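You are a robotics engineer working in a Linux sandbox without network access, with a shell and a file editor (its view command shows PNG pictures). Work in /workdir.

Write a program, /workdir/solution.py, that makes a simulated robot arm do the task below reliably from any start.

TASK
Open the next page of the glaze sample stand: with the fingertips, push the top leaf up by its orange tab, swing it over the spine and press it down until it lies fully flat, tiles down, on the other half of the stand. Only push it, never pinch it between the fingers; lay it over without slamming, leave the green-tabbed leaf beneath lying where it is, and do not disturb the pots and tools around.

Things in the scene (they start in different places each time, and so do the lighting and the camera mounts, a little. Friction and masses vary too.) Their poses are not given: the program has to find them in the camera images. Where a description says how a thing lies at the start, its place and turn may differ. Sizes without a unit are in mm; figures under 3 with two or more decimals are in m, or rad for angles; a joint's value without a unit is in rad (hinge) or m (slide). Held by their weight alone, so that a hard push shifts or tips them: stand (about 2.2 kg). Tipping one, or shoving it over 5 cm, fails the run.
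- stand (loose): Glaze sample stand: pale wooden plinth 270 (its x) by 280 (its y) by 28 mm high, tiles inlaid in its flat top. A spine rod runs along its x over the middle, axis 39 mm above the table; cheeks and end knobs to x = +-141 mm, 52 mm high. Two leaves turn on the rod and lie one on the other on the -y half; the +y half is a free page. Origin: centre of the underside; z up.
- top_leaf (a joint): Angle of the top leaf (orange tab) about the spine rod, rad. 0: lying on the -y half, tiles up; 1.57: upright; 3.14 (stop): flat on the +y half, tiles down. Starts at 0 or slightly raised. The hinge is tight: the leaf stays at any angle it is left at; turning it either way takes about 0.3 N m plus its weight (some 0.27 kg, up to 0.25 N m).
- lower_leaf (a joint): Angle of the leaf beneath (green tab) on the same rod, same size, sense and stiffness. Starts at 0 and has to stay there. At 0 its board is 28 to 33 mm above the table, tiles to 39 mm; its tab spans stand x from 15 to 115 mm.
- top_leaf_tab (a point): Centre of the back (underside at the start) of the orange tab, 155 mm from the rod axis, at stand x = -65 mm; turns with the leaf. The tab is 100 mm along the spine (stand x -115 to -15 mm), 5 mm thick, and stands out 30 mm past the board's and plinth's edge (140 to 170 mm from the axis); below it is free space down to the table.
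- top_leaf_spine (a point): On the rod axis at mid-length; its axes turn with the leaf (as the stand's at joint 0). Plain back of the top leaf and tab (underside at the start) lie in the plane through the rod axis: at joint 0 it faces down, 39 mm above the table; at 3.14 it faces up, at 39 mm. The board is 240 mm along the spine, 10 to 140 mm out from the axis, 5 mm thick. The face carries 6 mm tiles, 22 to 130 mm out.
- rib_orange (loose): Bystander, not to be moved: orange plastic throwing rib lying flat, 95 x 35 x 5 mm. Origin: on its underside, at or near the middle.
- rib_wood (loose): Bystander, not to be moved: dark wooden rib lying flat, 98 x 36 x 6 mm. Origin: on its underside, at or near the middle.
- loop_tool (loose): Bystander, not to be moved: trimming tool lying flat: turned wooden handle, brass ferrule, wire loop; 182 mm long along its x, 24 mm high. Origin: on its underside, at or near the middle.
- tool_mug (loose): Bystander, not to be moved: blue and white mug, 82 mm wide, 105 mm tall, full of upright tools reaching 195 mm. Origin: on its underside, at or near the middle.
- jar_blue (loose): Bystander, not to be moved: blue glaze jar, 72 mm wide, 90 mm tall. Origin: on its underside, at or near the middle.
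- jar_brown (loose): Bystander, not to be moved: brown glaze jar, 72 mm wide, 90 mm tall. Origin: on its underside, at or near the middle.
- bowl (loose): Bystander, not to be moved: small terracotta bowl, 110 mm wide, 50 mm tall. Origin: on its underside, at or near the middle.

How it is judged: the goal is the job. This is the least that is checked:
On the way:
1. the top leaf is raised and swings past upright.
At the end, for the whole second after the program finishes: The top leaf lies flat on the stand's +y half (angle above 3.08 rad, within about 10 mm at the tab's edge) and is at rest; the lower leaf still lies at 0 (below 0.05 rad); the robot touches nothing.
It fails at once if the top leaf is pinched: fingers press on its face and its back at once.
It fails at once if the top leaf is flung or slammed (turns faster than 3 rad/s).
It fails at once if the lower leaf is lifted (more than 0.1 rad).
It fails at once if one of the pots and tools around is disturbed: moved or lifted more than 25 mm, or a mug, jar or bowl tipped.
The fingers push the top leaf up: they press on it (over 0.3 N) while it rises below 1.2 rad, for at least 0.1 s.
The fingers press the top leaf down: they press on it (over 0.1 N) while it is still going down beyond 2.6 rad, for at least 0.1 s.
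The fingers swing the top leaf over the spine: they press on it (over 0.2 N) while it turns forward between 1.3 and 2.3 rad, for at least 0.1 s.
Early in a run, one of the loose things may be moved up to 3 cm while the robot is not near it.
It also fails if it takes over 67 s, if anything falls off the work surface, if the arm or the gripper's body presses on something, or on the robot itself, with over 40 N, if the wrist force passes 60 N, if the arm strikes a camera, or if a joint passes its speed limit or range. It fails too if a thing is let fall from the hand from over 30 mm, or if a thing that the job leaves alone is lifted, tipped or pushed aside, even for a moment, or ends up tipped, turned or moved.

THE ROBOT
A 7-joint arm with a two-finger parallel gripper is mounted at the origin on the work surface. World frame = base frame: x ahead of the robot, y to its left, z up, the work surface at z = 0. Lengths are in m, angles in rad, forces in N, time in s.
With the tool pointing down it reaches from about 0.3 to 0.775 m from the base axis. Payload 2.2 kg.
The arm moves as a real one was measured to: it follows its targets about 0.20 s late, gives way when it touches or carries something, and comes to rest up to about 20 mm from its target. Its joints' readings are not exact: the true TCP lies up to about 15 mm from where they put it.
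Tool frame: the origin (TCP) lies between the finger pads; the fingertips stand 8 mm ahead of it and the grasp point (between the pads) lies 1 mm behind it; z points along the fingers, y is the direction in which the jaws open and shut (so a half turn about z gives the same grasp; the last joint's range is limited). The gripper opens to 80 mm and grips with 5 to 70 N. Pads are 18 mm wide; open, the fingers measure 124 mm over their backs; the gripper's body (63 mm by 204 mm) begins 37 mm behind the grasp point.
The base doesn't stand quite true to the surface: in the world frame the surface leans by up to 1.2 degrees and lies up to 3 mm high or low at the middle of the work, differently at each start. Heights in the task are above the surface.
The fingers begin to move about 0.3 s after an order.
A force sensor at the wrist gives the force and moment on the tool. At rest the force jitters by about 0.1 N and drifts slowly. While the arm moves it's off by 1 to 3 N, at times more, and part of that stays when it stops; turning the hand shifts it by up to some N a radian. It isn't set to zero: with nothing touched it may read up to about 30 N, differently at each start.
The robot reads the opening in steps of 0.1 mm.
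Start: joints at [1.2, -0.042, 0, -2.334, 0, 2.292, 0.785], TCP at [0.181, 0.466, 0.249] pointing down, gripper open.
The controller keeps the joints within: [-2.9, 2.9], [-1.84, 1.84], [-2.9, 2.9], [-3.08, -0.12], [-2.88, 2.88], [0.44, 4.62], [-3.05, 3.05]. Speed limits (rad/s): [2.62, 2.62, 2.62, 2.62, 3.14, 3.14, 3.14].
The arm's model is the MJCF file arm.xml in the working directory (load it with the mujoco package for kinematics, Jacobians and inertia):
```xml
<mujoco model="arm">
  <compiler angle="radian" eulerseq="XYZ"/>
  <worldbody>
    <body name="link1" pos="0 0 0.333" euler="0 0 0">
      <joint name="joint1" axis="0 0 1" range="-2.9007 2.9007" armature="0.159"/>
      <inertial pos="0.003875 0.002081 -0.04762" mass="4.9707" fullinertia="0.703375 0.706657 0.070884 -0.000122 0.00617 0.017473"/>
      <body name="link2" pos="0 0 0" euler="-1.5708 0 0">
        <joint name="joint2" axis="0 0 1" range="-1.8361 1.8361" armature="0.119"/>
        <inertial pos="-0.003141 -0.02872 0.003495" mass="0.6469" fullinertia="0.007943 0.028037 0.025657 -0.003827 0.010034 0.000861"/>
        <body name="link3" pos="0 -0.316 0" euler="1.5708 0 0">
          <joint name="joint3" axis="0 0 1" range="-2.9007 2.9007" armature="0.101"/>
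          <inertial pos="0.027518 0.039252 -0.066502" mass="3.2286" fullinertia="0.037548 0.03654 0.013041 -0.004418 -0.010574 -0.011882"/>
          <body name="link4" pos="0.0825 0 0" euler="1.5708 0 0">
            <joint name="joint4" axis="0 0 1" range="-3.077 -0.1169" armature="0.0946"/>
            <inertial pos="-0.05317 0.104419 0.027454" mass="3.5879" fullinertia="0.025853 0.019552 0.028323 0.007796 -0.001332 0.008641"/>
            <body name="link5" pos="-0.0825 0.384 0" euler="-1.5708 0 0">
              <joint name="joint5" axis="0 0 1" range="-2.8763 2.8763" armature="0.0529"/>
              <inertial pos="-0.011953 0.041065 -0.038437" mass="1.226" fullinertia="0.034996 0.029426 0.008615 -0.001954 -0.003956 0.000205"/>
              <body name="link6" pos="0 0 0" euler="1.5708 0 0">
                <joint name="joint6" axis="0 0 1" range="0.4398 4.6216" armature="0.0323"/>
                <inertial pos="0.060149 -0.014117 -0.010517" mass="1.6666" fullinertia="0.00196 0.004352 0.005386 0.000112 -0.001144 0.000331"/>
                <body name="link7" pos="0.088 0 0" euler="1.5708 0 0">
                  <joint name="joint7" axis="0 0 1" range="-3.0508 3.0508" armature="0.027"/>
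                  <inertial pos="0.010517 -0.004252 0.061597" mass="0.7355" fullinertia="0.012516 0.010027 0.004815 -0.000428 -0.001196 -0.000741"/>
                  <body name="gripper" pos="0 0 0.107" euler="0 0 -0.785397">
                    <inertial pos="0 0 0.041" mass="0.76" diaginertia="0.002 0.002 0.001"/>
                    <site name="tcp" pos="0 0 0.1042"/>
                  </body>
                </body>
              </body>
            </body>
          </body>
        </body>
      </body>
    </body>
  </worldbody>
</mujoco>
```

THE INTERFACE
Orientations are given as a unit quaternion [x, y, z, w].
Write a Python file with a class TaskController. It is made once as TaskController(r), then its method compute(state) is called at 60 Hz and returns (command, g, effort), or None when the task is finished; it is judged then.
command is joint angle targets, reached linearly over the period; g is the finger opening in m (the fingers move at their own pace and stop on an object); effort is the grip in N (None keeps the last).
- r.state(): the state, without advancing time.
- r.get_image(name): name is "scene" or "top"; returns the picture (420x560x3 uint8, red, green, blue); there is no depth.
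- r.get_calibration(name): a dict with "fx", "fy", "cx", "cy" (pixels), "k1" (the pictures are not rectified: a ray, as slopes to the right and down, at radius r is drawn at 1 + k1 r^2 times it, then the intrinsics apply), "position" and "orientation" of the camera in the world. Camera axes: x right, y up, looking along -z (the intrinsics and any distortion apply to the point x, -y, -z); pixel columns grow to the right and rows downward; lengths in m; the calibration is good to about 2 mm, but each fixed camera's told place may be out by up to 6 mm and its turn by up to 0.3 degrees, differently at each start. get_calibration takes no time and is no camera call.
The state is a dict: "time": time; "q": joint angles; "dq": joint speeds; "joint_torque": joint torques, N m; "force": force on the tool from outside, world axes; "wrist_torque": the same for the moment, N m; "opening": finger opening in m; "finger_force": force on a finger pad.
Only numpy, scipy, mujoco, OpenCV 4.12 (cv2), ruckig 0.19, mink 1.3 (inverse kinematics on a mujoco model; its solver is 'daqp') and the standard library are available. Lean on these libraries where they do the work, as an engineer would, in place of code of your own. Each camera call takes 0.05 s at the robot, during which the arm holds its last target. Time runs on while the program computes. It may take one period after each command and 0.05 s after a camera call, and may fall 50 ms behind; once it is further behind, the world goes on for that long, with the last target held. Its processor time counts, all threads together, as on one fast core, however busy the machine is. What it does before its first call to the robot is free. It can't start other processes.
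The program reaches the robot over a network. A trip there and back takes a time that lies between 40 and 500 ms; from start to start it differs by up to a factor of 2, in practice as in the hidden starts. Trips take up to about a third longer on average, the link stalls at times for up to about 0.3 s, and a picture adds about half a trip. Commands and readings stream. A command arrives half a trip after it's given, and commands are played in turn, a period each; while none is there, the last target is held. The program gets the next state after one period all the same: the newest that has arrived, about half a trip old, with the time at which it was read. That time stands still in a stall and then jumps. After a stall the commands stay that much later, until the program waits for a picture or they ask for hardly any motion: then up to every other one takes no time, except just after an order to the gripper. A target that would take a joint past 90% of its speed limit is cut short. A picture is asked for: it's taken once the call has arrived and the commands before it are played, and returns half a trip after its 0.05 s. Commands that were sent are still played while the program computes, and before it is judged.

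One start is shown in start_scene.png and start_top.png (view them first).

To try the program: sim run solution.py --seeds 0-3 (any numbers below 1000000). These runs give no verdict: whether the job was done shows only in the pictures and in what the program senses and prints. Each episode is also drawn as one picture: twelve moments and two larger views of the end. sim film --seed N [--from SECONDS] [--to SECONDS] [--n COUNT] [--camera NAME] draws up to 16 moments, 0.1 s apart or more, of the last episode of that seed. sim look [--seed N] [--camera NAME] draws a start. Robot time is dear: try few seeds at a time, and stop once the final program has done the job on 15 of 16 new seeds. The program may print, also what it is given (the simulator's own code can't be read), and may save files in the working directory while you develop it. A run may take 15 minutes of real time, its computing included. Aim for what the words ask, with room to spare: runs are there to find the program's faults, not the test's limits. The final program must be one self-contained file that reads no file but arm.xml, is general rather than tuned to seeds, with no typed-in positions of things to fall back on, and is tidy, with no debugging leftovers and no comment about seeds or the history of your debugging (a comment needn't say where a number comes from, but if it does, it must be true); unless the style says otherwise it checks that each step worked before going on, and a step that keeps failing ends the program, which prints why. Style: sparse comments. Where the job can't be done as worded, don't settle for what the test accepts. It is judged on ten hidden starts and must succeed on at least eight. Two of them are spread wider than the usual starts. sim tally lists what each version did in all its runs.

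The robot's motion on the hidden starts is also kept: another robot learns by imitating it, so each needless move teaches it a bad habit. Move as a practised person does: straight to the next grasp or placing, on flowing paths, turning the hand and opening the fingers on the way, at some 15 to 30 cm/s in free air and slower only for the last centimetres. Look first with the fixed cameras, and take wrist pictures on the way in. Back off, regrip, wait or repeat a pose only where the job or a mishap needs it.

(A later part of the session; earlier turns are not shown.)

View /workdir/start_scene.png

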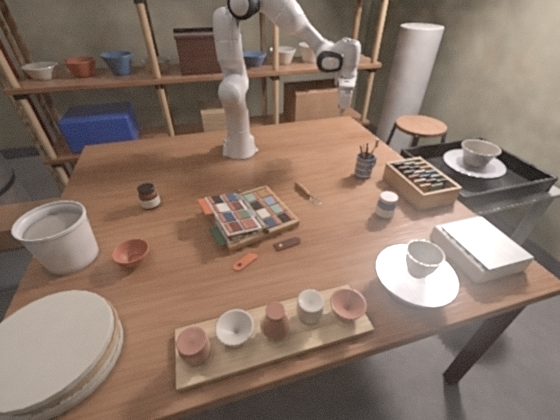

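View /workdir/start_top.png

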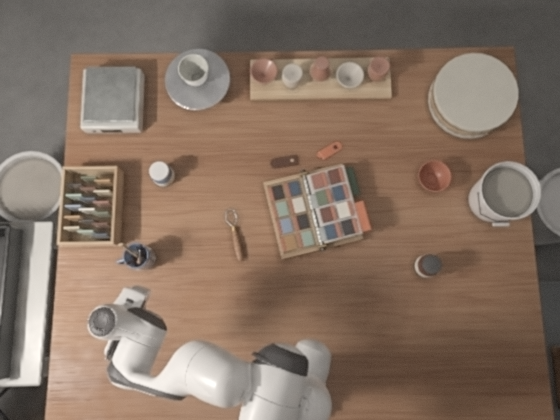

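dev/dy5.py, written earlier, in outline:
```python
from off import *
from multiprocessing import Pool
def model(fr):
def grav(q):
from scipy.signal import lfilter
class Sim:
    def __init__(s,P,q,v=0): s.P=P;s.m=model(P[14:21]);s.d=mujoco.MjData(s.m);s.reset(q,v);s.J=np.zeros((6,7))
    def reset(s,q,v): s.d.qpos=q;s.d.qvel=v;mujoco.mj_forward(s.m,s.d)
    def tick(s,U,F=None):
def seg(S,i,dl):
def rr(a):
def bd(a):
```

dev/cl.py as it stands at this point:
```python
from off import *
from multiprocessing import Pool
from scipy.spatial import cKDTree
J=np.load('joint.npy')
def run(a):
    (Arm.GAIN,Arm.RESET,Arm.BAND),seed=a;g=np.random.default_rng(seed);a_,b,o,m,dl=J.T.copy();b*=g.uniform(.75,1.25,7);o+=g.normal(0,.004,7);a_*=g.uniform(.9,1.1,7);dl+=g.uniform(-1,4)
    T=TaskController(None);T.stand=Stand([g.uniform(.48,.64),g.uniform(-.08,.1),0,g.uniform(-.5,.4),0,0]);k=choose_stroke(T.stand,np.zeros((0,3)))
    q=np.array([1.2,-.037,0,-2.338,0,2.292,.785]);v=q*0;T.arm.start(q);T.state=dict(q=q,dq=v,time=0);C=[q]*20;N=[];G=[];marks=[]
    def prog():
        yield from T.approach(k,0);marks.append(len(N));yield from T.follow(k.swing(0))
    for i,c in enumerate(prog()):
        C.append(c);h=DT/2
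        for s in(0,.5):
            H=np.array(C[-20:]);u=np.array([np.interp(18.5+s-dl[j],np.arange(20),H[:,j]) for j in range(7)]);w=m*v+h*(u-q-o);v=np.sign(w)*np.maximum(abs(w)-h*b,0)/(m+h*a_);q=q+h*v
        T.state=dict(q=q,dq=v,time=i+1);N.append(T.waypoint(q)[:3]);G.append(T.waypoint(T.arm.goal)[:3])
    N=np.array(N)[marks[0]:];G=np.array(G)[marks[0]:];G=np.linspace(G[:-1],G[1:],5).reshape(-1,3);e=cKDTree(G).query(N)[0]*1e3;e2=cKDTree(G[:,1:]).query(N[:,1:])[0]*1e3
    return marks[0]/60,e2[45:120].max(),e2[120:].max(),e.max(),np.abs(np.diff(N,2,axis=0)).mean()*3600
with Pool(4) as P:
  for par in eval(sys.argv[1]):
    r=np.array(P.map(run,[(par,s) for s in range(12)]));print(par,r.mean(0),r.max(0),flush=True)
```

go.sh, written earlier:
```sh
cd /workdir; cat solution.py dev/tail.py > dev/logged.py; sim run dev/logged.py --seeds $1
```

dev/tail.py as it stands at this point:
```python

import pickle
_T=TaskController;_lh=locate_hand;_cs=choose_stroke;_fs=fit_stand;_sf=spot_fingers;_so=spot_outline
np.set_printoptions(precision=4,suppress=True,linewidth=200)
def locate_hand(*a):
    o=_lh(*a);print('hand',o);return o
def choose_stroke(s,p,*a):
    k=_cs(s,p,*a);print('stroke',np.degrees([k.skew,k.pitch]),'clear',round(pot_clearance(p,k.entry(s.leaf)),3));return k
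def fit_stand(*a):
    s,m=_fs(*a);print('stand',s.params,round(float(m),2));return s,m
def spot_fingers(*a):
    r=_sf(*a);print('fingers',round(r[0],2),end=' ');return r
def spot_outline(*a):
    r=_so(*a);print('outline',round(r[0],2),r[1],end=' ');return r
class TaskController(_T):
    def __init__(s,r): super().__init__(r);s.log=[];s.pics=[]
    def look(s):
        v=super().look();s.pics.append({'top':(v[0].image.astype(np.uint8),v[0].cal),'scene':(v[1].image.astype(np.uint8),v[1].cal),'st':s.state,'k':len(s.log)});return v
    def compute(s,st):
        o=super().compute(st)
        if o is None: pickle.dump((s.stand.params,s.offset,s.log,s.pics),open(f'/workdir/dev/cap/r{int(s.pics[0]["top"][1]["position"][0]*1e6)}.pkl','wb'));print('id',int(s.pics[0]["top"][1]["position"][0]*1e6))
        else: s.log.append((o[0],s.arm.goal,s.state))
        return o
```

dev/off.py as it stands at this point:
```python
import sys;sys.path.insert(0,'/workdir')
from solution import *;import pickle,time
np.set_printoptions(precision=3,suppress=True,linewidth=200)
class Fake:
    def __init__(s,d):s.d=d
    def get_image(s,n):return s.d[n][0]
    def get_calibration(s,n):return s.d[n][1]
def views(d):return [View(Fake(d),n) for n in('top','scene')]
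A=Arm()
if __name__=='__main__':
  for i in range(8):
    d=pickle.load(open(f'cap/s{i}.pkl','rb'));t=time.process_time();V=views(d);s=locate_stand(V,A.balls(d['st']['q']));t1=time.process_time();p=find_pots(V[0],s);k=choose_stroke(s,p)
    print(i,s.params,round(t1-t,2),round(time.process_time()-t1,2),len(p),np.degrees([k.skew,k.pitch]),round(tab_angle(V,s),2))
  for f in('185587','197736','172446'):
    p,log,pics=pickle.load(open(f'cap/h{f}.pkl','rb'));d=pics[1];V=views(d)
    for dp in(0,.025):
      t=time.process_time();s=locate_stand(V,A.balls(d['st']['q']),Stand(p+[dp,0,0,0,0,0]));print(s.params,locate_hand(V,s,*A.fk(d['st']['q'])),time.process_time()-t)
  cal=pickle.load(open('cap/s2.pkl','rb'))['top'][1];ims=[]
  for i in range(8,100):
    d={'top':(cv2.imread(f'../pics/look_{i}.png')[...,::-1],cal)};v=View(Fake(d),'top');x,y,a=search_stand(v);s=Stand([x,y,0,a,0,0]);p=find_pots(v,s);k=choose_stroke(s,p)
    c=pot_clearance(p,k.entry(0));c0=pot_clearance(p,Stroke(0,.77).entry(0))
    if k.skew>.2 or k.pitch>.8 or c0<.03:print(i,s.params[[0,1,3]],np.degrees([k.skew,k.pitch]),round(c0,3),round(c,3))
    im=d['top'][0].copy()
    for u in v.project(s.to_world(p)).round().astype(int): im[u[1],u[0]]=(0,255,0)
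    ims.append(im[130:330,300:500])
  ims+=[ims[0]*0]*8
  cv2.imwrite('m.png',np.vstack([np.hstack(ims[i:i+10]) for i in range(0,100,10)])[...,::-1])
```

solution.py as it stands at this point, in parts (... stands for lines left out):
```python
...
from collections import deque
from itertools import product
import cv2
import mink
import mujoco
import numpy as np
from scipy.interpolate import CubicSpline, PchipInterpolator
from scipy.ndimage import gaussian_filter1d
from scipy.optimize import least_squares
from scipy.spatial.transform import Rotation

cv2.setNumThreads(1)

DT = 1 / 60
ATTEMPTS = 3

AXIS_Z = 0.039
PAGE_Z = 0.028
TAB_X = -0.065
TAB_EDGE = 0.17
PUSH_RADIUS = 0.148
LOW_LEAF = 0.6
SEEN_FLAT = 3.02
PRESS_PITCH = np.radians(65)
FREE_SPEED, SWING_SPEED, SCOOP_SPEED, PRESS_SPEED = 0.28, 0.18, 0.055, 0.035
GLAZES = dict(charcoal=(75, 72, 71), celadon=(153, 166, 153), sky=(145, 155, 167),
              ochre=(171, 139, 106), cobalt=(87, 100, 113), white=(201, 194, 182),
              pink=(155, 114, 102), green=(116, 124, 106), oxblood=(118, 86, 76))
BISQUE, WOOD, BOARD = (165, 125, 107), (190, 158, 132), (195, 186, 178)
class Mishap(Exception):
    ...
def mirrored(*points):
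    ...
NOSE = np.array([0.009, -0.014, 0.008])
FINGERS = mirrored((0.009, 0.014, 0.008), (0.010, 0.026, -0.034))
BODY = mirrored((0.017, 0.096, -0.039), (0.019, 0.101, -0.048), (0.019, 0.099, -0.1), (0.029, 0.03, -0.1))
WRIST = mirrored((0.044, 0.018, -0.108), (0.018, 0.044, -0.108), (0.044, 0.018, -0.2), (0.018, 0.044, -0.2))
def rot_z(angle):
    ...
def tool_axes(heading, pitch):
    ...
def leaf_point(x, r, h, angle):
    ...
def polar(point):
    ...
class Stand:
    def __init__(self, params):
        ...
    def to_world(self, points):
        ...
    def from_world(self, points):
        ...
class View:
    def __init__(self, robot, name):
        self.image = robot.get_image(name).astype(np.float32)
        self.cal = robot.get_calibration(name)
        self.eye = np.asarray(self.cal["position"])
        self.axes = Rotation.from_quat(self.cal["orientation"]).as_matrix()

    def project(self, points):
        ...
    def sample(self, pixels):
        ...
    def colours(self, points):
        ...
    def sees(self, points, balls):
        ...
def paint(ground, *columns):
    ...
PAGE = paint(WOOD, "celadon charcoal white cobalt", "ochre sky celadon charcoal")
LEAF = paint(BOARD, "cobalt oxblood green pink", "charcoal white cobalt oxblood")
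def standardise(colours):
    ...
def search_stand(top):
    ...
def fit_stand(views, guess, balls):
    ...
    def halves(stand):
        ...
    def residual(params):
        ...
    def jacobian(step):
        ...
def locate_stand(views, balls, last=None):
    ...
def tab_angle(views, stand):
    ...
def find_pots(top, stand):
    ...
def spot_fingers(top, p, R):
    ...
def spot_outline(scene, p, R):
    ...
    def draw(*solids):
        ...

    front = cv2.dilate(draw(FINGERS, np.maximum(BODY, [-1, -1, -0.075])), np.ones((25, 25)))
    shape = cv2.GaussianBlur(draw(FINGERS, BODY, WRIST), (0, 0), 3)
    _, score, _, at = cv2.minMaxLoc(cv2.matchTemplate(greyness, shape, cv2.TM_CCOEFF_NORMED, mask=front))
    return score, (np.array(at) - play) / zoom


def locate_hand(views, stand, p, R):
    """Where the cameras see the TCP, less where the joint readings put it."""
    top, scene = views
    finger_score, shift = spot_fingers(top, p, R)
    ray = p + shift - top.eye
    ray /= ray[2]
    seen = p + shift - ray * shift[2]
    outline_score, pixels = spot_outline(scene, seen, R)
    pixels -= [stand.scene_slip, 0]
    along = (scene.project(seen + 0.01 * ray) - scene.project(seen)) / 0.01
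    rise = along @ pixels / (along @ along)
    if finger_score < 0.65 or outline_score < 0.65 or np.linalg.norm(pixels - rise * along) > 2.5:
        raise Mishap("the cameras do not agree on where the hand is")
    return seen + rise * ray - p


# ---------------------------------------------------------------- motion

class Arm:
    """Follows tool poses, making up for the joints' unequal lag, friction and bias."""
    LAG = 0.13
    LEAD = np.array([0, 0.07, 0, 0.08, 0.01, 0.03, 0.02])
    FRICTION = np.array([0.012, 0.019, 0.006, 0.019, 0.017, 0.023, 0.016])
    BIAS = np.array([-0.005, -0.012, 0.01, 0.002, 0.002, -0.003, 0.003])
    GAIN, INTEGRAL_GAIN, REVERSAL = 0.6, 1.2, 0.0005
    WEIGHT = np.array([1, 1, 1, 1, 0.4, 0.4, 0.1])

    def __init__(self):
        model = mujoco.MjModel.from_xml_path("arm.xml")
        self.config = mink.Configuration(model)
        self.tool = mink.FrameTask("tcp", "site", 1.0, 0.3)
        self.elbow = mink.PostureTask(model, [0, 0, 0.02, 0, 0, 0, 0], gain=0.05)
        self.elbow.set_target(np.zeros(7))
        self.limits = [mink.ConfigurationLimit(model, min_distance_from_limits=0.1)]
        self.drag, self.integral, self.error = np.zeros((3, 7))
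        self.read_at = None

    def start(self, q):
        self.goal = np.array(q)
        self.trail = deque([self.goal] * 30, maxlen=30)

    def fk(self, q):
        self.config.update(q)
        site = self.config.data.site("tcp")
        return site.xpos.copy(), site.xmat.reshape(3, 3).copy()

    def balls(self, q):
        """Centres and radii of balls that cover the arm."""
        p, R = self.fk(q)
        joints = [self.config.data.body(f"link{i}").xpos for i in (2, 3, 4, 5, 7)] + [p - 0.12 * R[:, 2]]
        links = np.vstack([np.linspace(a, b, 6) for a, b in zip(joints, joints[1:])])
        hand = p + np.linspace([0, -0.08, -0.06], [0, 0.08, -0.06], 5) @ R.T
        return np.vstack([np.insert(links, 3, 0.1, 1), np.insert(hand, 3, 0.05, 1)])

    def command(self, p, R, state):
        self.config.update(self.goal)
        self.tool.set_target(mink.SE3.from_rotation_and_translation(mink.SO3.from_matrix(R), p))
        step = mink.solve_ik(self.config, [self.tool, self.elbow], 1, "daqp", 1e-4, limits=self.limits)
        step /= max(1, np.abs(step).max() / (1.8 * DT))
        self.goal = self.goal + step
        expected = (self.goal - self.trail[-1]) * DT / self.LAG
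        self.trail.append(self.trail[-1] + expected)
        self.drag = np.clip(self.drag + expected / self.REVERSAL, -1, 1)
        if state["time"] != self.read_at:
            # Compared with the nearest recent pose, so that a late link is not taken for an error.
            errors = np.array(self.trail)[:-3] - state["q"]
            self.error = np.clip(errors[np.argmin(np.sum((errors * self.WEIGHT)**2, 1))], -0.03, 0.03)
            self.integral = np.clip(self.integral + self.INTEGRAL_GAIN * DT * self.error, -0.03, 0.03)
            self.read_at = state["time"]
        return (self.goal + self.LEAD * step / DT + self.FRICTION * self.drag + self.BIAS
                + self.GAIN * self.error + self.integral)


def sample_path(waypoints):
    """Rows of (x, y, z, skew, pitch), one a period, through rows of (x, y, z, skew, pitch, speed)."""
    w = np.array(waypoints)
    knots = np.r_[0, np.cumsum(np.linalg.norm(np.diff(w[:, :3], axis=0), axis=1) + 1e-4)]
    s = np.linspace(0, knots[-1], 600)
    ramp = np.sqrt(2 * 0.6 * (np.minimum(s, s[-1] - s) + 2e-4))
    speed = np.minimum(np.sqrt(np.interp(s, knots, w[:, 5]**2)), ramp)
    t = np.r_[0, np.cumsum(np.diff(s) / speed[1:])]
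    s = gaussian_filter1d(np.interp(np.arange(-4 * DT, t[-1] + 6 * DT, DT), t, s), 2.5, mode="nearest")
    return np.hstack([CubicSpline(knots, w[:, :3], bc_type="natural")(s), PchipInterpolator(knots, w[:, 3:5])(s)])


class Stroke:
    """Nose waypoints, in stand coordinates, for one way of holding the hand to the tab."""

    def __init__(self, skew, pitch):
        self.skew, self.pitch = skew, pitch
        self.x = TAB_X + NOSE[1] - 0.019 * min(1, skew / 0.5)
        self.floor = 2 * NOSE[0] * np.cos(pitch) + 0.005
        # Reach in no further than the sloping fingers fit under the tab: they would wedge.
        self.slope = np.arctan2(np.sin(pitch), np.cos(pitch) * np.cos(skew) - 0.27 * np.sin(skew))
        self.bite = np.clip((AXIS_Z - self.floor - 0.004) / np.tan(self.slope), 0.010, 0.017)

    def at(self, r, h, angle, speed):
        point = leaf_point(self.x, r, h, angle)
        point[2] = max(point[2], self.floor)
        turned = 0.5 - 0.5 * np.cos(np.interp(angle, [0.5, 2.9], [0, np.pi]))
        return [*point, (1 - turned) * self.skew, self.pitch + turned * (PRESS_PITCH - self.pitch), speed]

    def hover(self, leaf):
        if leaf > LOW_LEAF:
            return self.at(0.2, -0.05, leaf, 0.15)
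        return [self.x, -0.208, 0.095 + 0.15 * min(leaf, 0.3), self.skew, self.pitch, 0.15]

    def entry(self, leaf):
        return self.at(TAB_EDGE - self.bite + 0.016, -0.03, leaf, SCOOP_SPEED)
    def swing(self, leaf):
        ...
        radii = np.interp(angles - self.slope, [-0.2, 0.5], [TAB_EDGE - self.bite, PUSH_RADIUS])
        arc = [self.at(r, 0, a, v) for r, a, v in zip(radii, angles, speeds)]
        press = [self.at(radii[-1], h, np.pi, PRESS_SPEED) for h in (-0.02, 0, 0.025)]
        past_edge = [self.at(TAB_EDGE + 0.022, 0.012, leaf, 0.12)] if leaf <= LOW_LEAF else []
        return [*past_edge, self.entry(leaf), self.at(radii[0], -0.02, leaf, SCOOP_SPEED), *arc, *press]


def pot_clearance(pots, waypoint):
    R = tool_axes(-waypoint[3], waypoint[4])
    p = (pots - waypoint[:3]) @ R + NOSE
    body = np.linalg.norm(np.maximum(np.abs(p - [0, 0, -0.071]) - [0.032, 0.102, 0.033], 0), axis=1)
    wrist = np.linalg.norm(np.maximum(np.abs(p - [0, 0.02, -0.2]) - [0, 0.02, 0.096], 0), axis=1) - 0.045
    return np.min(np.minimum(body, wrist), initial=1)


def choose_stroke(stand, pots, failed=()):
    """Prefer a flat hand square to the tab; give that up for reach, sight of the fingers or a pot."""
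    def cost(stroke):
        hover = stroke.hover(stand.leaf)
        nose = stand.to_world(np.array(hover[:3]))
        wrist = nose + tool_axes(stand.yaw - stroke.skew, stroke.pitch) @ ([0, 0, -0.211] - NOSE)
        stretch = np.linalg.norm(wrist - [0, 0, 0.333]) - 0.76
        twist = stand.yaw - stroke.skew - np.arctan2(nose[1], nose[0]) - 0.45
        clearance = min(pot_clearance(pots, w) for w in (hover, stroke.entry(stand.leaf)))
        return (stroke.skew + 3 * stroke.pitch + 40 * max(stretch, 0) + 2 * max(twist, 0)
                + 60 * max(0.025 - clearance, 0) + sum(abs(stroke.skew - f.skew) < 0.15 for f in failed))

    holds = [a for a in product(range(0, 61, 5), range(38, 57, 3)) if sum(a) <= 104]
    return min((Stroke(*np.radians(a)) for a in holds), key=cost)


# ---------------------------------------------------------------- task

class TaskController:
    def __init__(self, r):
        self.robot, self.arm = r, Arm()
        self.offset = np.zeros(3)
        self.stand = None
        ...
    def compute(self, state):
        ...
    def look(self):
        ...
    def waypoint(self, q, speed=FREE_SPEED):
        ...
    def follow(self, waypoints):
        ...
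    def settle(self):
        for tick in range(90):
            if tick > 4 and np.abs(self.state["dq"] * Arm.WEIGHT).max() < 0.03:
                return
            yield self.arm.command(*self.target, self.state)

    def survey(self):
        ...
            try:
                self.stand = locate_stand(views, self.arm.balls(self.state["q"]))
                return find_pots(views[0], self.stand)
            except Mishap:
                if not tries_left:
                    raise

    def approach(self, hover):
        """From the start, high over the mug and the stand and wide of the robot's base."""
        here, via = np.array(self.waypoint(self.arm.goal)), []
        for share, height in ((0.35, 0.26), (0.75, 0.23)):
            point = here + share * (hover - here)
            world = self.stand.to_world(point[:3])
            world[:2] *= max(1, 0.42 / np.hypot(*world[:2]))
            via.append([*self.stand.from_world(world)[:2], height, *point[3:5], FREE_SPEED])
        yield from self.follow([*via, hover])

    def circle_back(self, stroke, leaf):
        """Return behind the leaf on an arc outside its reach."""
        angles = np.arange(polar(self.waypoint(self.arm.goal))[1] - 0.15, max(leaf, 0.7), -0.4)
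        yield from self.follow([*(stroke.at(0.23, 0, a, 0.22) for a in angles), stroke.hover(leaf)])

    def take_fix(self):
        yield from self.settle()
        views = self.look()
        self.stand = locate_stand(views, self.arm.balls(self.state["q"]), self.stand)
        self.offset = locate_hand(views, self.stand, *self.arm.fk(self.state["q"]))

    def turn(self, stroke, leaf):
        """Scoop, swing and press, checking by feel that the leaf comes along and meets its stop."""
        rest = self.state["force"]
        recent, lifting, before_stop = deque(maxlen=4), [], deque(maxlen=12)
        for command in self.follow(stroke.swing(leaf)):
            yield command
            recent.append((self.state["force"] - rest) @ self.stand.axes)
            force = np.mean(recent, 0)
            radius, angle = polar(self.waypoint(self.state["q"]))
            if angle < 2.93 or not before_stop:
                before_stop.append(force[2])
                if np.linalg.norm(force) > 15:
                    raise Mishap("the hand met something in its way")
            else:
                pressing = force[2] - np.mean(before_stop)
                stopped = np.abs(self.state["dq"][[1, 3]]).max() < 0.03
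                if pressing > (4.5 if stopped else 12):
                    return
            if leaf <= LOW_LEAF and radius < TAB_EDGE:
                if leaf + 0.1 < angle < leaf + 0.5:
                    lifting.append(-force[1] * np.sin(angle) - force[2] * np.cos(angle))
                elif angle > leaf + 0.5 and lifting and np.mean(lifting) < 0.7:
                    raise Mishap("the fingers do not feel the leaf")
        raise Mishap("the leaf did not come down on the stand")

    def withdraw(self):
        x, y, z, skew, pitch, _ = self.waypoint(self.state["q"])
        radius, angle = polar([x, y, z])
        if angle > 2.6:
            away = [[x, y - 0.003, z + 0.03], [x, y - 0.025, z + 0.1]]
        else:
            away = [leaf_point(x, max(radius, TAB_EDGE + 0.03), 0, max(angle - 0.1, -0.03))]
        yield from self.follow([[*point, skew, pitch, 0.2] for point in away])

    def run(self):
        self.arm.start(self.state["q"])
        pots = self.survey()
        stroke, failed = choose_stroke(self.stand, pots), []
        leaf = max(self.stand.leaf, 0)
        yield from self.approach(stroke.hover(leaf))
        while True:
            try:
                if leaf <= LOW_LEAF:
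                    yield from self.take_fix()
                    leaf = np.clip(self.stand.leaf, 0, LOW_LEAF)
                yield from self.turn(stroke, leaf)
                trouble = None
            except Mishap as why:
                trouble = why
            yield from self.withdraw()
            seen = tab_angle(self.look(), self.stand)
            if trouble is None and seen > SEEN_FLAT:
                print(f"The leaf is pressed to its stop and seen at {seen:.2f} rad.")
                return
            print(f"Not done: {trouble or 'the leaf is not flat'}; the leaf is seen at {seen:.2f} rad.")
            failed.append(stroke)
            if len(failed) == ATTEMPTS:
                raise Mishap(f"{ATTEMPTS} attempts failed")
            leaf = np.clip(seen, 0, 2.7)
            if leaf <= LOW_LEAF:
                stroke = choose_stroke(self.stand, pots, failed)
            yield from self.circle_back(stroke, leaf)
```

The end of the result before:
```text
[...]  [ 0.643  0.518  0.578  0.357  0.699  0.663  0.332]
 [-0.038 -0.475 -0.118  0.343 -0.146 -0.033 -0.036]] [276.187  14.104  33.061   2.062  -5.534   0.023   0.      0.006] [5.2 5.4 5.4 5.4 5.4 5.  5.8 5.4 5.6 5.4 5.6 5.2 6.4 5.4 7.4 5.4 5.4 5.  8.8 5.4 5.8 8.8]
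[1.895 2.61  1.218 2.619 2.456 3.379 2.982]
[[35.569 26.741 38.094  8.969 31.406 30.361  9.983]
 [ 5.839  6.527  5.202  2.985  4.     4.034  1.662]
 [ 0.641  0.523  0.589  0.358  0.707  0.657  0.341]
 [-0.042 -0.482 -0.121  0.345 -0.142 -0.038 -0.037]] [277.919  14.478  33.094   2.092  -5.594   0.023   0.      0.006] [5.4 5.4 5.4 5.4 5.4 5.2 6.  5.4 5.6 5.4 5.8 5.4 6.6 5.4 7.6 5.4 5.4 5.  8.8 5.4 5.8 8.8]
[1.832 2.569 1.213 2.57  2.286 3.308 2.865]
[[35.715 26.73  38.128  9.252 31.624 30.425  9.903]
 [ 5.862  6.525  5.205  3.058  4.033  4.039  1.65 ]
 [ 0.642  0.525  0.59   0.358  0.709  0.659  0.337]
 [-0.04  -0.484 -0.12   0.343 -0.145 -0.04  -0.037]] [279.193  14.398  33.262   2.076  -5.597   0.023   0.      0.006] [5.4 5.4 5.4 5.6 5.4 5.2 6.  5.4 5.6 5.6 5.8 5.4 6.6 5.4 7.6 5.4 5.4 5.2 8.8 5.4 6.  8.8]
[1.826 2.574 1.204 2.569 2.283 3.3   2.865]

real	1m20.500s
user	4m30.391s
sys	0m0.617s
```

```bash
cd /workdir; python - <<'E'
s=open('solution.py').read()
a=s.index('class Arm:');b=s.index('def sample_path')
s=s[:a]+'''class Arm:
    """Follows tool poses by inverting a model of the servo that was fitted to recorded motions.

    The servo acts as springs and dampers at the joints and at the TCP, against dry friction
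    and a small error in its gravity compensation.
    """
    JOINT_SPRING = np.array([35.7, 26.7, 38.1, 9.3, 31.6, 30.4, 9.9])
    JOINT_DAMPER = np.array([5.9, 6.5, 5.2, 3.1, 4.0, 4.0, 1.65])
    TCP_SPRING, TCP_DAMPER = np.repeat([279, 14.4], 3), np.repeat([33.3, 2.1], 3)
    FRICTION = np.array([0.62, 0.65, 0.55, 0.45, 0.68, 0.65, 0.32])
    BIAS = np.array([-0.04, -0.48, -0.12, 0.34, -0.15, -0.04, -0.04])
    PAYLOAD, OVERLIFT = 5.6, 0.023
    SMOOTHING, REVERSAL = 0.07, 0.001
    GAIN, INTEGRAL_GAIN = 0.6, 1.5

    def __init__(self):
        self.model = mujoco.MjModel.from_xml_path("arm.xml")
        self.data = mujoco.MjData(self.model)
        self.config = mink.Configuration(self.model)
        self.tool = mink.FrameTask("tcp", "site", 1.0, 0.3)
        self.elbow = mink.PostureTask(self.model, [0, 0, 0.02, 0, 0, 0, 0], gain=0.05)
        self.elbow.set_target(np.zeros(7))
        self.limits = [mink.ConfigurationLimit(self.model, min_distance_from_limits=0.1)]
        self.speed, self.drag, self.integral, self.error = np.zeros((4, 7))
        self.goal = self.trail = self.read_at = None

    def start(self, q):
        self.goal = np.array(q)
        self.trail = deque([self.goal] * 30, maxlen=30)

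    def fk(self, q):
        self.config.update(q)
        site = self.config.data.site("tcp")
        return site.xpos.copy(), site.xmat.reshape(3, 3).copy()

    def balls(self, q):
        """Centres and radii of balls that cover the arm."""
        p, R = self.fk(q)
        joints = [self.config.data.body(f"link{i}").xpos for i in (2, 3, 4, 5, 7)] + [p - 0.12 * R[:, 2]]
        links = np.vstack([np.linspace(a, b, 6) for a, b in zip(joints, joints[1:])])
        hand = p + np.linspace([0, -0.08, -0.06], [0, 0.08, -0.06], 5) @ R.T
        return np.vstack([np.insert(links, 3, 0.1, 1), np.insert(hand, 3, 0.05, 1)])

    def jacobian(self, q):
        self.data.qpos = q
        mujoco.mj_forward(self.model, self.data)
        J = np.zeros((6, 7))
        mujoco.mj_jacSite(self.model, self.data, J[:3], J[3:], self.model.site("tcp").id)
        return J

    def tcp_speed(self, state):
        return np.linalg.norm(self.jacobian(state["q"])[:3] @ state["dq"])

    def command(self, p, R, state):
        self.config.update(self.goal)
        self.tool.set_target(mink.SE3.from_rotation_and_translation(mink.SO3.from_matrix(R), p))
        step = mink.solve_ik(self.config, [self.tool, self.elbow], 1, "daqp", 1e-4, limits=self.limits)
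        self.goal = self.goal + step / max(1, np.abs(step).max() / (1.8 * DT))

        accel = ((self.goal - self.trail[-1]) / self.SMOOTHING - 2 * self.speed) / self.SMOOTHING
        self.speed = self.speed + accel * DT
        q = self.trail[-1] + self.speed * DT
        self.trail.append(q)
        self.drag = np.clip(self.drag + self.speed * DT / self.REVERSAL, -1, 1)

        J = self.jacobian(q)
        spring = np.diag(self.JOINT_SPRING) + J.T * self.TCP_SPRING @ J
        damper = np.diag(self.JOINT_DAMPER) + J.T * self.TCP_DAMPER @ J
        inertial = np.zeros(7)
        mujoco.mj_mulM(self.model, self.data, inertial, accel)
        torque = (inertial + damper @ self.speed + self.FRICTION * self.drag - self.BIAS
                  + self.PAYLOAD * J[2] - self.OVERLIFT * self.data.qfrc_bias)

        if state["time"] != self.read_at:
            # Compared with the nearest recent pose, so that a late link is not taken for an error.
            errors = np.array(self.trail)[:-4] - state["q"]
            distance = np.linalg.norm(errors @ J.T * np.repeat([1, 0.1], 3), axis=1)
            error = errors[np.argmin(distance)]
            self.error += 0.4 * (error / max(1, np.abs(error).max() / 0.04) - self.error)
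            self.integral = np.clip(self.integral + self.INTEGRAL_GAIN * DT * self.error, -0.04, 0.04)
            self.read_at = state["time"]
        return q + np.linalg.solve(spring, torque) + self.GAIN * self.error + self.integral


'''+s[b:]
s=s.replace('''        for tick in range(90):
            if tick > 4 and np.abs(self.state["dq"] * Arm.WEIGHT).max() < 0.03:
                return
''','''        speeds = deque([1.0], maxlen=6)
        for _ in range(90):
            speeds.append(self.arm.tcp_speed(self.state))
            if max(speeds) < 0.015:
                return
''')
s=s.replace('''stopped = np.abs(self.state["dq"][[1, 3]]).max() < 0.03''','''stopped = self.arm.tcp_speed(self.state) < PRESS_SPEED / 2''')
open('solution.py','w').write(s)
E
cd dev; cat > cl.py <<'E'
from dy5 import *
from scipy.spatial import cKDTree
PS=[np.load('dyn.npy'),np.r_[34.005,27.456,36.107,7.561,31.619,31.554,8.504,5.648,6.616,5.007,2.709,4.18,4.308,1.415,.617,.523,.559,.332,.685,.66,.311,-.061,-.467,-.126,.353,-.144,-.007,-.036,268.968,13.037,32.799,2.013,-5.234,.02,0,.006],
 np.r_[47.744,24.067,47.936,9.418,47.956,31.427,7.935,7.501,5.925,6.088,3.201,6.164,4.317,1.311,.767,.463,.727,.492,.968,.672,.28,.19,.909,-.174,-.717,-.429,.105,-.05,248.289,10.706,27.372,1.61,0,0,0,0]]
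def run(a):
    (Arm.GAIN,Arm.INTEGRAL_GAIN,Arm.REVERSAL),seed=a;g=np.random.default_rng(seed);P=PS[seed%3].copy();P[14:21]*=g.uniform(.8,1.2,7);P[21:28]+=g.normal(0,.1,7);dl=5.4+(g.uniform(0,2) if seed%4 else 10)
    T=TaskController(None);T.stand=Stand([g.uniform(.5,.66),g.uniform(-.12,.05),0,g.uniform(-.4,.4),0,0]);k=choose_stroke(T.stand,np.zeros((0,3)))
    q=np.array([1.2,-.037,0,-2.338,0,2.292,.785]);S=Sim(P,q);T.arm.start(q);T.state=dict(q=q,dq=q*0,time=0);C=[q]*30;N=[];G=[];marks=[]
    def prog():
        yield from T.approach(k.hover(0));yield from T.settle();marks.append(len(N));yield from T.follow(k.swing(0))
    for i,c in enumerate(prog()):
        C.append(c);H=np.array(C[-30:]);S.tick(np.array([np.interp(29+np.arange(4)/4-dl+1,np.arange(30),H[:,j]) for j in range(7)]).T)
        T.state=dict(q=S.d.qpos.copy(),dq=S.d.qvel.copy(),time=i+1);N.append(T.waypoint(T.state['q'])[:3]);G.append(T.waypoint(T.arm.goal)[:3])
    N=np.array(N)[marks[0]:];G=np.array(G)[marks[0]:];G=np.linspace(G[:-1],G[1:],5).reshape(-1,3);e=cKDTree(G).query(N)[0]*1e3;e2=cKDTree(G[:,1:]).query(N[:,1:])[0]*1e3
    return marks[0]/60,e2[45:130].max(),e2[130:].max(),e.max(),np.abs(np.diff(N,2,axis=0)).mean()*3600
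with Pool(4) as P:
  for par in eval(sys.argv[1]):
    r=np.array(P.map(run,[(par,s) for s in range(24)]));print(par,r.mean(0),r.max(0),flush=True)
E
OMP_NUM_THREADS=1 python cl.py "[(0,0,.001),(.6,1.5,.001),(.6,1.5,.003),(.6,1.5,.0003),(.3,1,.001),(1,1.5,.001),(.6,2.5,.001),(.6,.7,.001)]"
```

```text
(0, 0, 0.001) [4.112 2.255 2.135 3.218 0.082] [4.533 3.866 4.48  7.006 0.085]
(0.6, 1.5, 0.001) [4.107 1.49  2.115 2.567 0.084] [4.533 2.551 2.632 6.21  0.089]
(0.6, 1.5, 0.003) [4.108 2.101 2.349 2.907 0.089] [4.533 3.268 3.717 5.532 0.095]
(0.6, 1.5, 0.0003) [4.106 1.427 2.223 2.748 0.081] [4.533 2.776 3.025 6.132 0.085]
(0.3, 1, 0.001) [4.11  1.906 2.017 3.126 0.083] [4.533 3.129 2.697 6.787 0.087]
(1, 1.5, 0.001) [4.133 1.774 2.257 2.885 0.089] [4.717 3.713 4.354 7.979 0.11 ]
(0.6, 2.5, 0.001) [4.11  1.604 2.264 2.681 0.085] [4.533 3.06  3.311 7.922 0.091]
(0.6, 0.7, 0.001) [4.107 1.943 2.063 2.732 0.084] [4.517 3.323 2.588 5.345 0.088]
```

```bash
cd /workdir/dev; cat > v8.py <<'E'
from off import *
from scipy.spatial import ConvexHull
H=[ConvexHull(x).equations for x in(BODY,WRIST,mirrored((.0315,.102,-.038),(.0315,.102,-.104)))]
for f,rs in(('152521',[(294,306),(405,428),(520,545)]),('177229',[(434,446)]),('151544',[(322,345)])):
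    p,o,log,pics=pickle.load(open(f'cap/r{f}.pkl','rb'));S=Stand(p);pots=S.to_world(find_pots(views(pics[0])[0],S));print(f,[d['k'] for d in pics])
    for a,b in rs:
      for k in range(a,min(b,len(log)),2):
        st=log[k][2];P,R=A.fk(st['q']);q=(pots-P-o)@R;D=[(q@h[:,:3].T+h[:,3]).max(1) for h in H];print(k,np.array([x.min() for x in D])*1e3,q[D[0].argmin()]*1e3,st['force']-pics[1]['st']['force'])
      print()
E
python v8.py
```

```text
152521 [0, 261, 327, 385, 441, 505, 550]
294 [10.333 58.984  0.664] [-25.368  88.606 -29.021] [-0.158  0.493  0.62 ]
296 [ 4.048 56.776 -4.826] [-20.303  72.111 -35.205] [ 0.116  0.611 -0.358]
298 [ 0.529 55.61  -7.992] [-17.512  75.944 -38.861] [-14.725  20.36   61.34 ]
300 [ 0.4   56.836 -8.027] [-17.352  60.054 -38.741] [-3.973  7.551 24.148]
302 [ 0.905 58.094 -7.352] [-17.746  83.657 -38.189] [-1.755  5.771 22.719]
304 [ 0.611 59.039 -7.726] [-17.512  68.403 -38.489] [-2.573  6.223 23.523]

405 [13.609 82.609 12.609] [-18.702  87.388 -25.391] [-0.838  0.178  1.27 ]
407 [ 9.224 78.224  8.224] [-17.588  90.731 -29.776] [-0.927  0.644  0.517]
409 [ 4.394 73.394  3.394] [-16.084  94.125 -34.606] [-0.436  0.871  0.059]
411 [ 0.903 68.356 -1.644] [-14.222  97.391 -39.644] [-0.558  0.822  0.056]
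413 [-1.709 63.821 -4.073] [-10.659  95.753 -42.073] [-3.271  0.208  5.03 ]
415 [-4.341 60.473 -5.341] [ -6.997  93.286 -43.341] [-1.896 -0.244  3.433]
417 [-4.917 59.038 -6.819] [ -6.616  93.608 -44.819] [-6.881  0.23  14.125]
419 [-5.604 58.727 -7.22 ] [ -6.823  93.045 -45.22 ] [-6.289  1.759 17.122]
421 [-5.928 58.723 -7.281] [ -6.884  92.709 -45.281] [-5.99   3.122 16.342]
423 [-6.263 58.795 -7.263] [ -6.988  92.024 -45.263] [-4.805  4.04  12.612]
425 [-6.316 58.793 -7.316] [ -7.137  90.581 -45.316] [-3.812  3.221  9.898]
427 [-6.568 58.659 -8.84 ] [ -8.883  93.16  -47.411] [-4.253  2.922 10.774]

520 [16.766 59.914  6.477] [-30.342  93.364 -22.234] [ 0.777 -0.159  1.936]
522 [14.772 58.533  4.504] [-28.88   69.244 -24.363] [ 0.363 -1.833  1.862]
524 [11.43  55.499  1.496] [-26.251  78.352 -27.936] [-0.349 -2.109  1.683]
526 [ 6.997 50.705 -2.197] [-22.633  74.512 -32.093] [-1.742 -1.349  1.279]
528 [ 3.371 46.286 -5.358] [-19.755  70.166 -35.855] [-1.053 -0.192  1.056]
530 [ 0.628 42.321 -8.205] [-17.339  96.668 -38.909] [ 1.733 -0.381 16.19 ]
532 [ 0.39  41.383 -8.241] [-17.3    82.541 -38.61 ] [-4.868 -2.705 21.397]
534 [ 0.542 41.043 -8.246] [-17.531  82.488 -38.892] [-5.47  -2.371 21.823]
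536 [ 0.403 40.917 -8.291] [-17.585  50.436 -39.773] [-6.911 -1.263 24.867]
538 [ 0.379 40.963 -8.299] [-17.572  50.322 -39.828] [-6.777 -0.64  21.563]
540 [ 0.29  41.029 -8.261] [-17.478  50.318 -39.811] [-6.    -0.346 20.73 ]
542 [ 0.262 41.066 -8.239] [-17.446  50.251 -39.796] [-8.14   1.652 21.381]
544 [ 0.377 41.252 -8.086] [-17.528  49.851 -39.636] [-5.197  3.415 13.87 ]

177229 [0, 301, 331, 404, 507, 595, 991]
434 [21.776 61.203 11.161] [-34.636 104.735 -17.979] [-1.123 -0.053  0.047]
436 [16.834 60.313  7.053] [-30.51  104.865 -22.196] [-1.036  0.153 -0.41 ]
438 [13.211 58.116  2.974] [-27.667  75.399 -26.101] [-0.753 -1.134 -0.385]
440 [ 9.006 56.807 -0.353] [-24.27   74.675 -30.2  ] [-0.241 -1.658 -0.159]
442 [ 5.403 57.446 -3.694] [-20.946  91.615 -33.597] [-1.715  0.154  1.648]
444 [ 2.98  58.072 -6.036] [-19.491  78.63  -36.473] [-2.327  0.065 -0.006]

151544 [0, 280, 477, 576, 970, 1162, 1364]
322 [14.484 38.314  6.271] [-28.585  18.123 -24.516] [-0.251 -0.728 -0.352]
324 [ 9.744 33.597  1.551] [-24.368  42.876 -29.256] [ 0.261  0.329 -0.537]
326 [ 6.857 30.655 -1.368] [-22.918  26.708 -34.023] [ 0.148  0.121 -0.401]
328 [ 4.465 27.482 -4.715] [-21.479  42.604 -38.572] [ 0.856 -0.114  0.655]
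330 [ 2.57  24.598 -7.391] [-20.531  43.211 -43.041] [1.254 1.147 2.977]
332 [  0.767  21.858 -10.324] [-19.603  44.031 -47.177] [0.744 1.719 2.899]
334 [ -1.258  19.208 -12.992] [-18.294  45.033 -50.992] [0.706 1.726 2.623]
336 [ -3.542  16.612 -14.846] [-16.654  46.117 -54.555] [0.955 1.495 2.077]
338 [ -5.845  14.196 -16.579] [-14.921  47.212 -57.742] [0.043 1.77  1.119]
340 [ -7.549  12.463 -17.927] [-13.573  47.796 -59.757] [-1.516  1.236  2.874]
342 [ -7.616  12.283 -17.986] [-13.514  47.653 -59.805] [-3.13   2.363  1.361]
344 [ -7.094  13.063 -17.646] [-13.854  47.2   -58.807] [-0.85   0.471 -0.104]
```

```bash
cd /workdir; python - <<'E'
s=open('solution.py').read()
a=s.index('def pot_clearance');b=s.index('def choose_stroke')
s=s[:a]+'''def pot_clearance(pots, waypoint):
    """Least distance from the hand to the pots, negative where they overlap."""
    p = (pots - waypoint[:3]) @ tool_axes(-waypoint[3], waypoint[4]) + NOSE
    return min((p @ faces[:, :3].T + faces[:, 3]).max(1).min(initial=1) for faces in HAND_FACES)


'''+s[b:]
s=s.replace("\n\n\ndef rot_z","\nHAND_FACES = [ConvexHull(solid).equations for solid in (BODY, WRIST)]\n\n\ndef rot_z")
s=s.replace("from scipy.spatial.transform","from scipy.spatial import ConvexHull\nfrom scipy.spatial.transform")
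open('solution.py','w').write(s)
E
cd dev; cat > v9.py <<'E'
from off import *
for f in('152521','177229','151544'):
    p,o,log,pics=pickle.load(open(f'cap/r{f}.pkl','rb'));V=views(pics[0]);S=locate_stand(V,A.balls(pics[0]['st']['q']));pots=find_pots(V[0],S);print(f,pots[:,1].max(),pots[:,0].min(),pots[:,0].max())
    for sk in(0,10,20,30,45,60,75,90):
        print(sk,[round(1e3*min(pot_clearance(pots,w) for w in Stroke(*np.radians([sk,pi])).swing(max(S.leaf,0))[:5])) for pi in(32,38,44,50,56,62,68)])
E
python v9.py; OMP_NUM_THREADS=1 python mock.py "[(0,56),(0,62),(0,68),(10,62),(20,62),(75,38),(75,44),(85,38),(85,44),(90,50)]"
```

```text
152521 -0.26499999999999985 -0.08999999999999975 -0.0349999999999997
0 [-38, -29, -20, -13, -6, 3, 10]
10 [-36, -29, -20, -12, -6, -1, 9]
20 [-23, -19, -14, -7, -7, -8, 2]
30 [-22, -20, -15, -13, -16, -17, -11]
45 [-22, -22, -19, -17, -20, -19, -22]
60 [-9, -13, -12, -13, -13, -17, -21]
75 [11, 10, 7, 3, 3, 1, -2]
90 [36, 33, 30, 27, 24, 22, 17]
177229 -0.19499999999999978 -0.35 -0.0349999999999997
0 [-9, 0, 8, 16, 25, 33, 43]
10 [-10, -1, 8, 15, 24, 33, 42]
20 [-11, -2, 6, 14, 22, 30, 38]
30 [-16, -10, -3, 3, 11, 18, 25]
45 [-21, -17, -13, -10, -6, -2, 4]
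60 [-21, -18, -14, -11, -7, -3, 1]
75 [-14, -15, -14, -11, -6, -3, 1]
90 [4, 4, 3, 3, 3, 4, 5]
151544 -0.24499999999999983 -0.11999999999999977 -0.02499999999999969
0 [-17, -10, -2, 4, 10, 15, 20]
10 [-19, -12, -6, 0, 5, 10, 16]
20 [-21, -17, -12, -8, -3, 2, 7]
30 [-21, -18, -14, -11, -8, -6, -3]
45 [-21, -18, -14, -11, -8, -6, -3]
60 [-21, -18, -14, -11, -8, -6, -3]
75 [-11, -11, -11, -10, -8, -6, -3]
90 [13, 11, 9, 7, 6, 4, 3]
0 56 fail [] body 12 (nom 19) plinth 13 w 1.4 Fxy 9.7 nom 3.9
0 62 fail [] body 12 (nom 19) plinth 16 w 1.4 Fxy 9.6 nom 3.9
0 68 fail [] body 11 (nom 18) plinth 18 w 1.5 Fxy 9.8 nom 4.3
10 62 fail [] body 10 (nom 18) plinth 17 w 1.4 Fxy 9.4 nom 3.9
20 62 fail [] body 9 (nom 16) plinth 19 w 1.5 Fxy 10.4 nom 4.7
75 38 fail [] body 6 (nom 14) plinth 12 w 1.5 Fxy 17.9 nom 2.8
75 44 fail [] body 6 (nom 15) plinth 12 w 1.7 Fxy 18.3 nom 3.5
85 38 fail [] body 3 (nom 10) plinth 6 w 1.4 Fxy 21.0 nom 3.3
85 44 fail [] body 5 (nom 11) plinth 7 w 1.4 Fxy 22.1 nom 3.9
90 50 fail [] body 7 (nom 12) plinth 16 w 1.4 Fxy 24.2 nom 17.5
```

```bash
cd /workdir; python - <<'E'
s=open('solution.py').read()
a=s.index('def choose_stroke');b=s.index('# ---------------------------------------------------------------- task')
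s=s[:a]+'''def overreach(stand, waypoint):
    """How far the wrist would lie beyond the distance at which the elbow is still well bent."""
    R = tool_axes(stand.yaw - waypoint[3], waypoint[4])
    wrist = stand.to_world(np.array(waypoint[:3])) + R @ ([0, 0, -0.211] - NOSE)
    return max(np.linalg.norm(wrist - [0, 0, 0.333]) - 0.755, 0)


def choose_stroke(stand, leaf, pots):
    """Prefer a flat hand square to the tab; skew or steepen it for reach or to clear a pot."""
    def clearance(stroke):
        return min(pot_clearance(pots, w) for w in stroke.way_in(leaf))

    def cost(stroke):
        return (stroke.skew + 3 * stroke.pitch + 40 * overreach(stand, stroke.way_in(leaf)[0])
                + 80 * max(0.02 - clearance(stroke), 0))

    strokes = (Stroke(*np.radians(hold)) for hold in product(range(0, 61, 5), range(38, 69, 3)))
    best = min((s for s in strokes if s.slope < np.radians(76)), key=cost)
    if clearance(best) < 0:
        raise Mishap("a pot leaves no room for the hand at the tab")
    return best


def choose_lookout(stand, leaf, pots, stroke, tried):
    """A pose above and outside the tab in which the forearm does not hide the fingers from above."""
    def cost(w):
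        nose = stand.to_world(np.array(w[:3]))
        twist = stand.yaw - w[3] - np.arctan2(nose[1], nose[0])
        return (abs(w[3] - stroke.skew) + abs(w[4] - stroke.pitch) + 10 * w[2] + 3 * max(twist - 0.45, 0)
                + 40 * overreach(stand, w) + 80 * max(0.035 - pot_clearance(pots, w), 0)
                + sum(abs(w[3] - t[3]) < 0.15 for t in tried))

    height = 0.095 + 0.15 * min(leaf, 0.3)
    return min(([stroke.x, -0.208, height + lift, *np.radians([skew, pitch]), 0.15]
                for skew, pitch, lift in product(range(0, 61, 5), (38, 41, 44), (0, 0.02, 0.04))), key=cost)


'''+s[b:]
a=s.index('    def hover(self, leaf):');b=s.index('def pot_clearance')
s=s[:a]+'''    def way_in(self, leaf):
        r = TAB_EDGE - self.bite
        scoop = [self.at(r + 0.016, -0.03, leaf, SCOOP_SPEED), self.at(r, -0.02, leaf, SCOOP_SPEED)]
        if leaf > LOW_LEAF:
            return scoop
        return [self.at(TAB_EDGE + 0.022, 0.012, leaf, 0.12), *scoop]

    def swing(self, leaf):
        first, last = leaf + 0.02, 2.92
        angles = np.linspace(first, last, 2 + int((last - first) / 0.2))
        speeds = np.interp(np.minimum(angles - first, 1.4 * (last - angles)), [0, 0.55], [0.07, SWING_SPEED])
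        radii = np.interp(angles - self.slope, [-0.2, 0.5], [TAB_EDGE - self.bite, PUSH_RADIUS])
        arc = [self.at(r, 0, a, v) for r, a, v in zip(radii, angles, speeds)]
        return [*arc, *(self.at(radii[-1], h, np.pi, PRESS_SPEED) for h in (-0.02, 0, 0.025))]


'''+s[b:]
s=s.replace("0.010, 0.017)","0.012, 0.017)")
s=s.replace("""        self.cal = robot.get_calibration(name)
""","""        self.q = robot.state()["q"]
        self.cal = robot.get_calibration(name)
""")
a=s.index('def locate_hand');b=s.index('# ---------------------------------------------------------------- motion')
s=s[:a]+'''def locate_hand(views, stand, fk):
    """Where the cameras see the TCP, less where the joint readings put it."""
    top, scene = views
    p, R = fk(top.q)
    finger_score, shift = spot_fingers(top, p, R)
    ray = p + shift - top.eye
    ray /= ray[2]
    offset = shift - ray * shift[2]
    p, R = fk(scene.q)
    outline_score, pixels = spot_outline(scene, p + offset, R)
    pixels -= [stand.scene_slip, 0]
    along = (scene.project(p + offset + 0.01 * ray) - scene.project(p + offset)) / 0.01
    rise = along @ pixels / (along @ along)
    if finger_score < 0.68 or outline_score < 0.7 or np.linalg.norm(pixels - rise * along) > 2:
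        raise Mishap("the cameras do not agree on where the hand is")
    return offset + rise * ray


'''+s[b:]
s=s.replace("""locate_hand(views, self.stand, *self.arm.fk(self.state["q"]))""","locate_hand(views, self.stand, self.arm.fk)")
s=s.replace("self.follow(stroke.swing(leaf))","self.follow([*stroke.way_in(leaf), *stroke.swing(leaf)])")
s=s.replace("def approach(self, hover)","def approach(self, lookout)").replace("share * (hover - here)","share * (lookout - here)").replace("[*via, hover]","[*via, lookout]")
s=s.replace("def circle_back(self, stroke, leaf):","def circle_back(self, stroke, leaf, end):").replace("stroke.hover(leaf)])","end])")
a=s.index('    def run(self):')
s=s[:a]+'''    def run(self):
        self.arm.start(self.state["q"])
        pots = self.survey()
        leaf = max(self.stand.leaf, 0)
        stroke = choose_stroke(self.stand, leaf, pots)
        lookouts = [choose_lookout(self.stand, leaf, pots, stroke, [])]
        yield from self.approach(lookouts[0])
        for tries_left in reversed(range(ATTEMPTS)):
            trouble = None
            try:
                if leaf <= LOW_LEAF:
                    yield from self.take_fix()
                    leaf = np.clip(self.stand.leaf, 0, LOW_LEAF)
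                yield from self.turn(stroke, leaf)
            except Mishap as why:
                trouble = why
            yield from self.withdraw()
            seen = tab_angle(self.look(), self.stand)
            if trouble is None and seen > SEEN_FLAT:
                print(f"The leaf is pressed to its stop and seen at {seen:.2f} rad.")
                return
            print(f"Not done: {trouble or 'the leaf is not flat'}; the leaf is seen at {seen:.2f} rad.")
            leaf = np.clip(seen, 0, 2.7)
            if tries_left and leaf > LOW_LEAF:
                yield from self.circle_back(stroke, leaf, stroke.at(0.2, -0.05, leaf, 0.15))
            elif tries_left:
                lookouts.append(choose_lookout(self.stand, leaf, pots, stroke, lookouts))
                yield from self.circle_back(stroke, leaf, lookouts[-1])
        raise Mishap(f"{ATTEMPTS} attempts failed")
'''
s=s.replace('''        if angle > 2.6:
            away = [[x, y - 0.003, z + 0.03], [x, y - 0.025, z + 0.1]]
        else:
            away = [leaf_point(x, max(radius, TAB_EDGE + 0.03), 0, max(angle - 0.1, -0.03))]
''','''        if angle > 2.6:
            away = [[x, y - 0.003, z + 0.03], [x, y - 0.025, z + 0.1]]
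        elif radius < TAB_EDGE + 0.02:
            away = [leaf_point(x, TAB_EDGE + 0.025, 0, max(angle - 0.1, 0.05))]
        else:
            return
''')
open('solution.py','w').write(s)

s=open('dev/tail.py').read()
s=s.replace("def choose_stroke(s,p,*a):","_cl=choose_lookout\ndef choose_lookout(*a):\n    w=_cl(*a);print('lookout',np.degrees(w[3:5]),round(w[2],3));return w\ndef choose_stroke(s,l,p):").replace("k=_cs(s,p,*a)","k=_cs(s,l,p)").replace("pot_clearance(p,k.entry(s.leaf))","min(pot_clearance(p,w) for w in k.way_in(l))")
open('dev/tail.py','w').write(s)
s=open('dev/off.py').read()
s=s[:s.index("if __name__")].replace("    def get_image","    def state(s):return s.d['st']\n    def get_image")
open('dev/off.py','w').write(s)
E
cd dev; cat > v9.py <<'E'
from off import *
for f in('152521','177229','151544','133117','185587','197736','172446'):
    p,o,log,pics=pickle.load(open(f'cap/r{f}.pkl','rb'));V=views(pics[0]);S=locate_stand(V,A.balls(pics[0]['st']['q']));pots=find_pots(V[0],S);l=max(S.leaf,0);t=time.process_time()
    k=choose_stroke(S,l,pots);w=choose_lookout(S,l,pots,k,[]);t=time.process_time()-t;path=sample_path([w,*k.way_in(l),*k.swing(l)])
    print(f,np.degrees([k.skew,k.pitch]),np.degrees(w[3:5]),round(w[2],3),'clear',round(min(pot_clearance(pots,x) for x in path),4),overreach(S,w),max(overreach(S,x) for x in path),t)
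E
python v9.py; cd ..; for s in 83 92 44; do bash dev/go.sh $s; done
```

```text
152521 [ 0. 68.] [15. 44.] 0.12 clear 0.0096 0 0 0.12698113700000002
177229 [15. 53.] [35. 44.] 0.102 clear 0.0195 0 0.0012053815212370589 0.19219454000000002
151544 [ 0. 68.] [30. 44.] 0.095 clear 0.0174 0 0.008150236957245705 0.14358962799999997
133117 [60. 38.] [60. 44.] 0.101 clear 0.0839 0.0018071350420215682 0.0018012208456951173 0.12373731300000035
185587 [ 0. 38.] [ 0. 38.] 0.115 clear 1.0 0 0 0.08170373399999953
197736 [ 0. 38.] [15. 38.] 0.099 clear 0.097 0 0 0.15684546100000052
172446 [ 0. 38.] [ 0. 38.] 0.109 clear 0.0743 0 0 0.17616464399999998
seed 83: ran (13.02 s, 0.36 s of it while the program computed)
  peaks (forces smoothed over 0.04 s; joint_speed as a share of its limit): {'wrist_N': 20.75, 'joint_speed': 0.42}
  printed:
    stand [ 0.4263 -0.1207  0.0076 -0.0581  0.031  -2.3217] 0.41
    stroke [ 0. 68.] clear 0.01
    lookout [15. 44.] 0.12
    stand [ 0.4263 -0.1209  0.0077 -0.0567  0.0288 -2.2872] 0.47
    fingers 0.94 outline 0.91 [-2. -3.] hand [0.0138 0.0187 0.0124]
    The leaf is pressed to its stop and seen at 3.12 rad.
    id 152521
seed 83 drawn, picture: /workdir/pics/film_19_83.png
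1 run
seed 92: ran (13.21 s, 0.33 s of it while the program computed)
  peaks (forces smoothed over 0.04 s; joint_speed as a share of its limit): {'wrist_N': 9.17, 'joint_speed': 0.47}
  printed:
    stand [ 0.6475 -0.1294  0.0023  0.1414 -0.0117 -0.6363] 0.39
    stroke [ 0. 68.] clear 0.022
    lookout [30. 44.] 0.095
    stand [ 0.6475 -0.1294  0.0022  0.1413 -0.012  -0.6327] 0.41
    fingers 0.93 outline 0.92 [-1.25 -0.5 ] hand [-0.004   0.0169  0.0017]
    The leaf is pressed to its stop and seen at 3.11 rad.
    id 151544
seed 92 drawn, picture: /workdir/pics/film_20_92.png
1 run
seed 44: ran (13.73 s, 0.5 s of it while the program computed)
  peaks (forces smoothed over 0.04 s; joint_speed as a share of its limit): {'wrist_N': 14.44, 'joint_speed': 0.38}
  printed:
    stand [ 0.5275 -0.1096 -0.0051  0.5231  0.0438 -0.5516] 0.42
    stroke [15. 53.] clear 0.02
    lookout [35. 44.] 0.102
    stand [ 0.5275 -0.1096 -0.0051  0.5231  0.0439 -0.5515] 0.46
    fingers 0.92 outline 0.93 [-0.75  0.75] hand [ 0.0088  0.0104 -0.0027]
    The leaf is pressed to its stop and seen at 3.13 rad.
    id 177229
seed 44 drawn, picture: /workdir/pics/film_21_44.png
1 run
```

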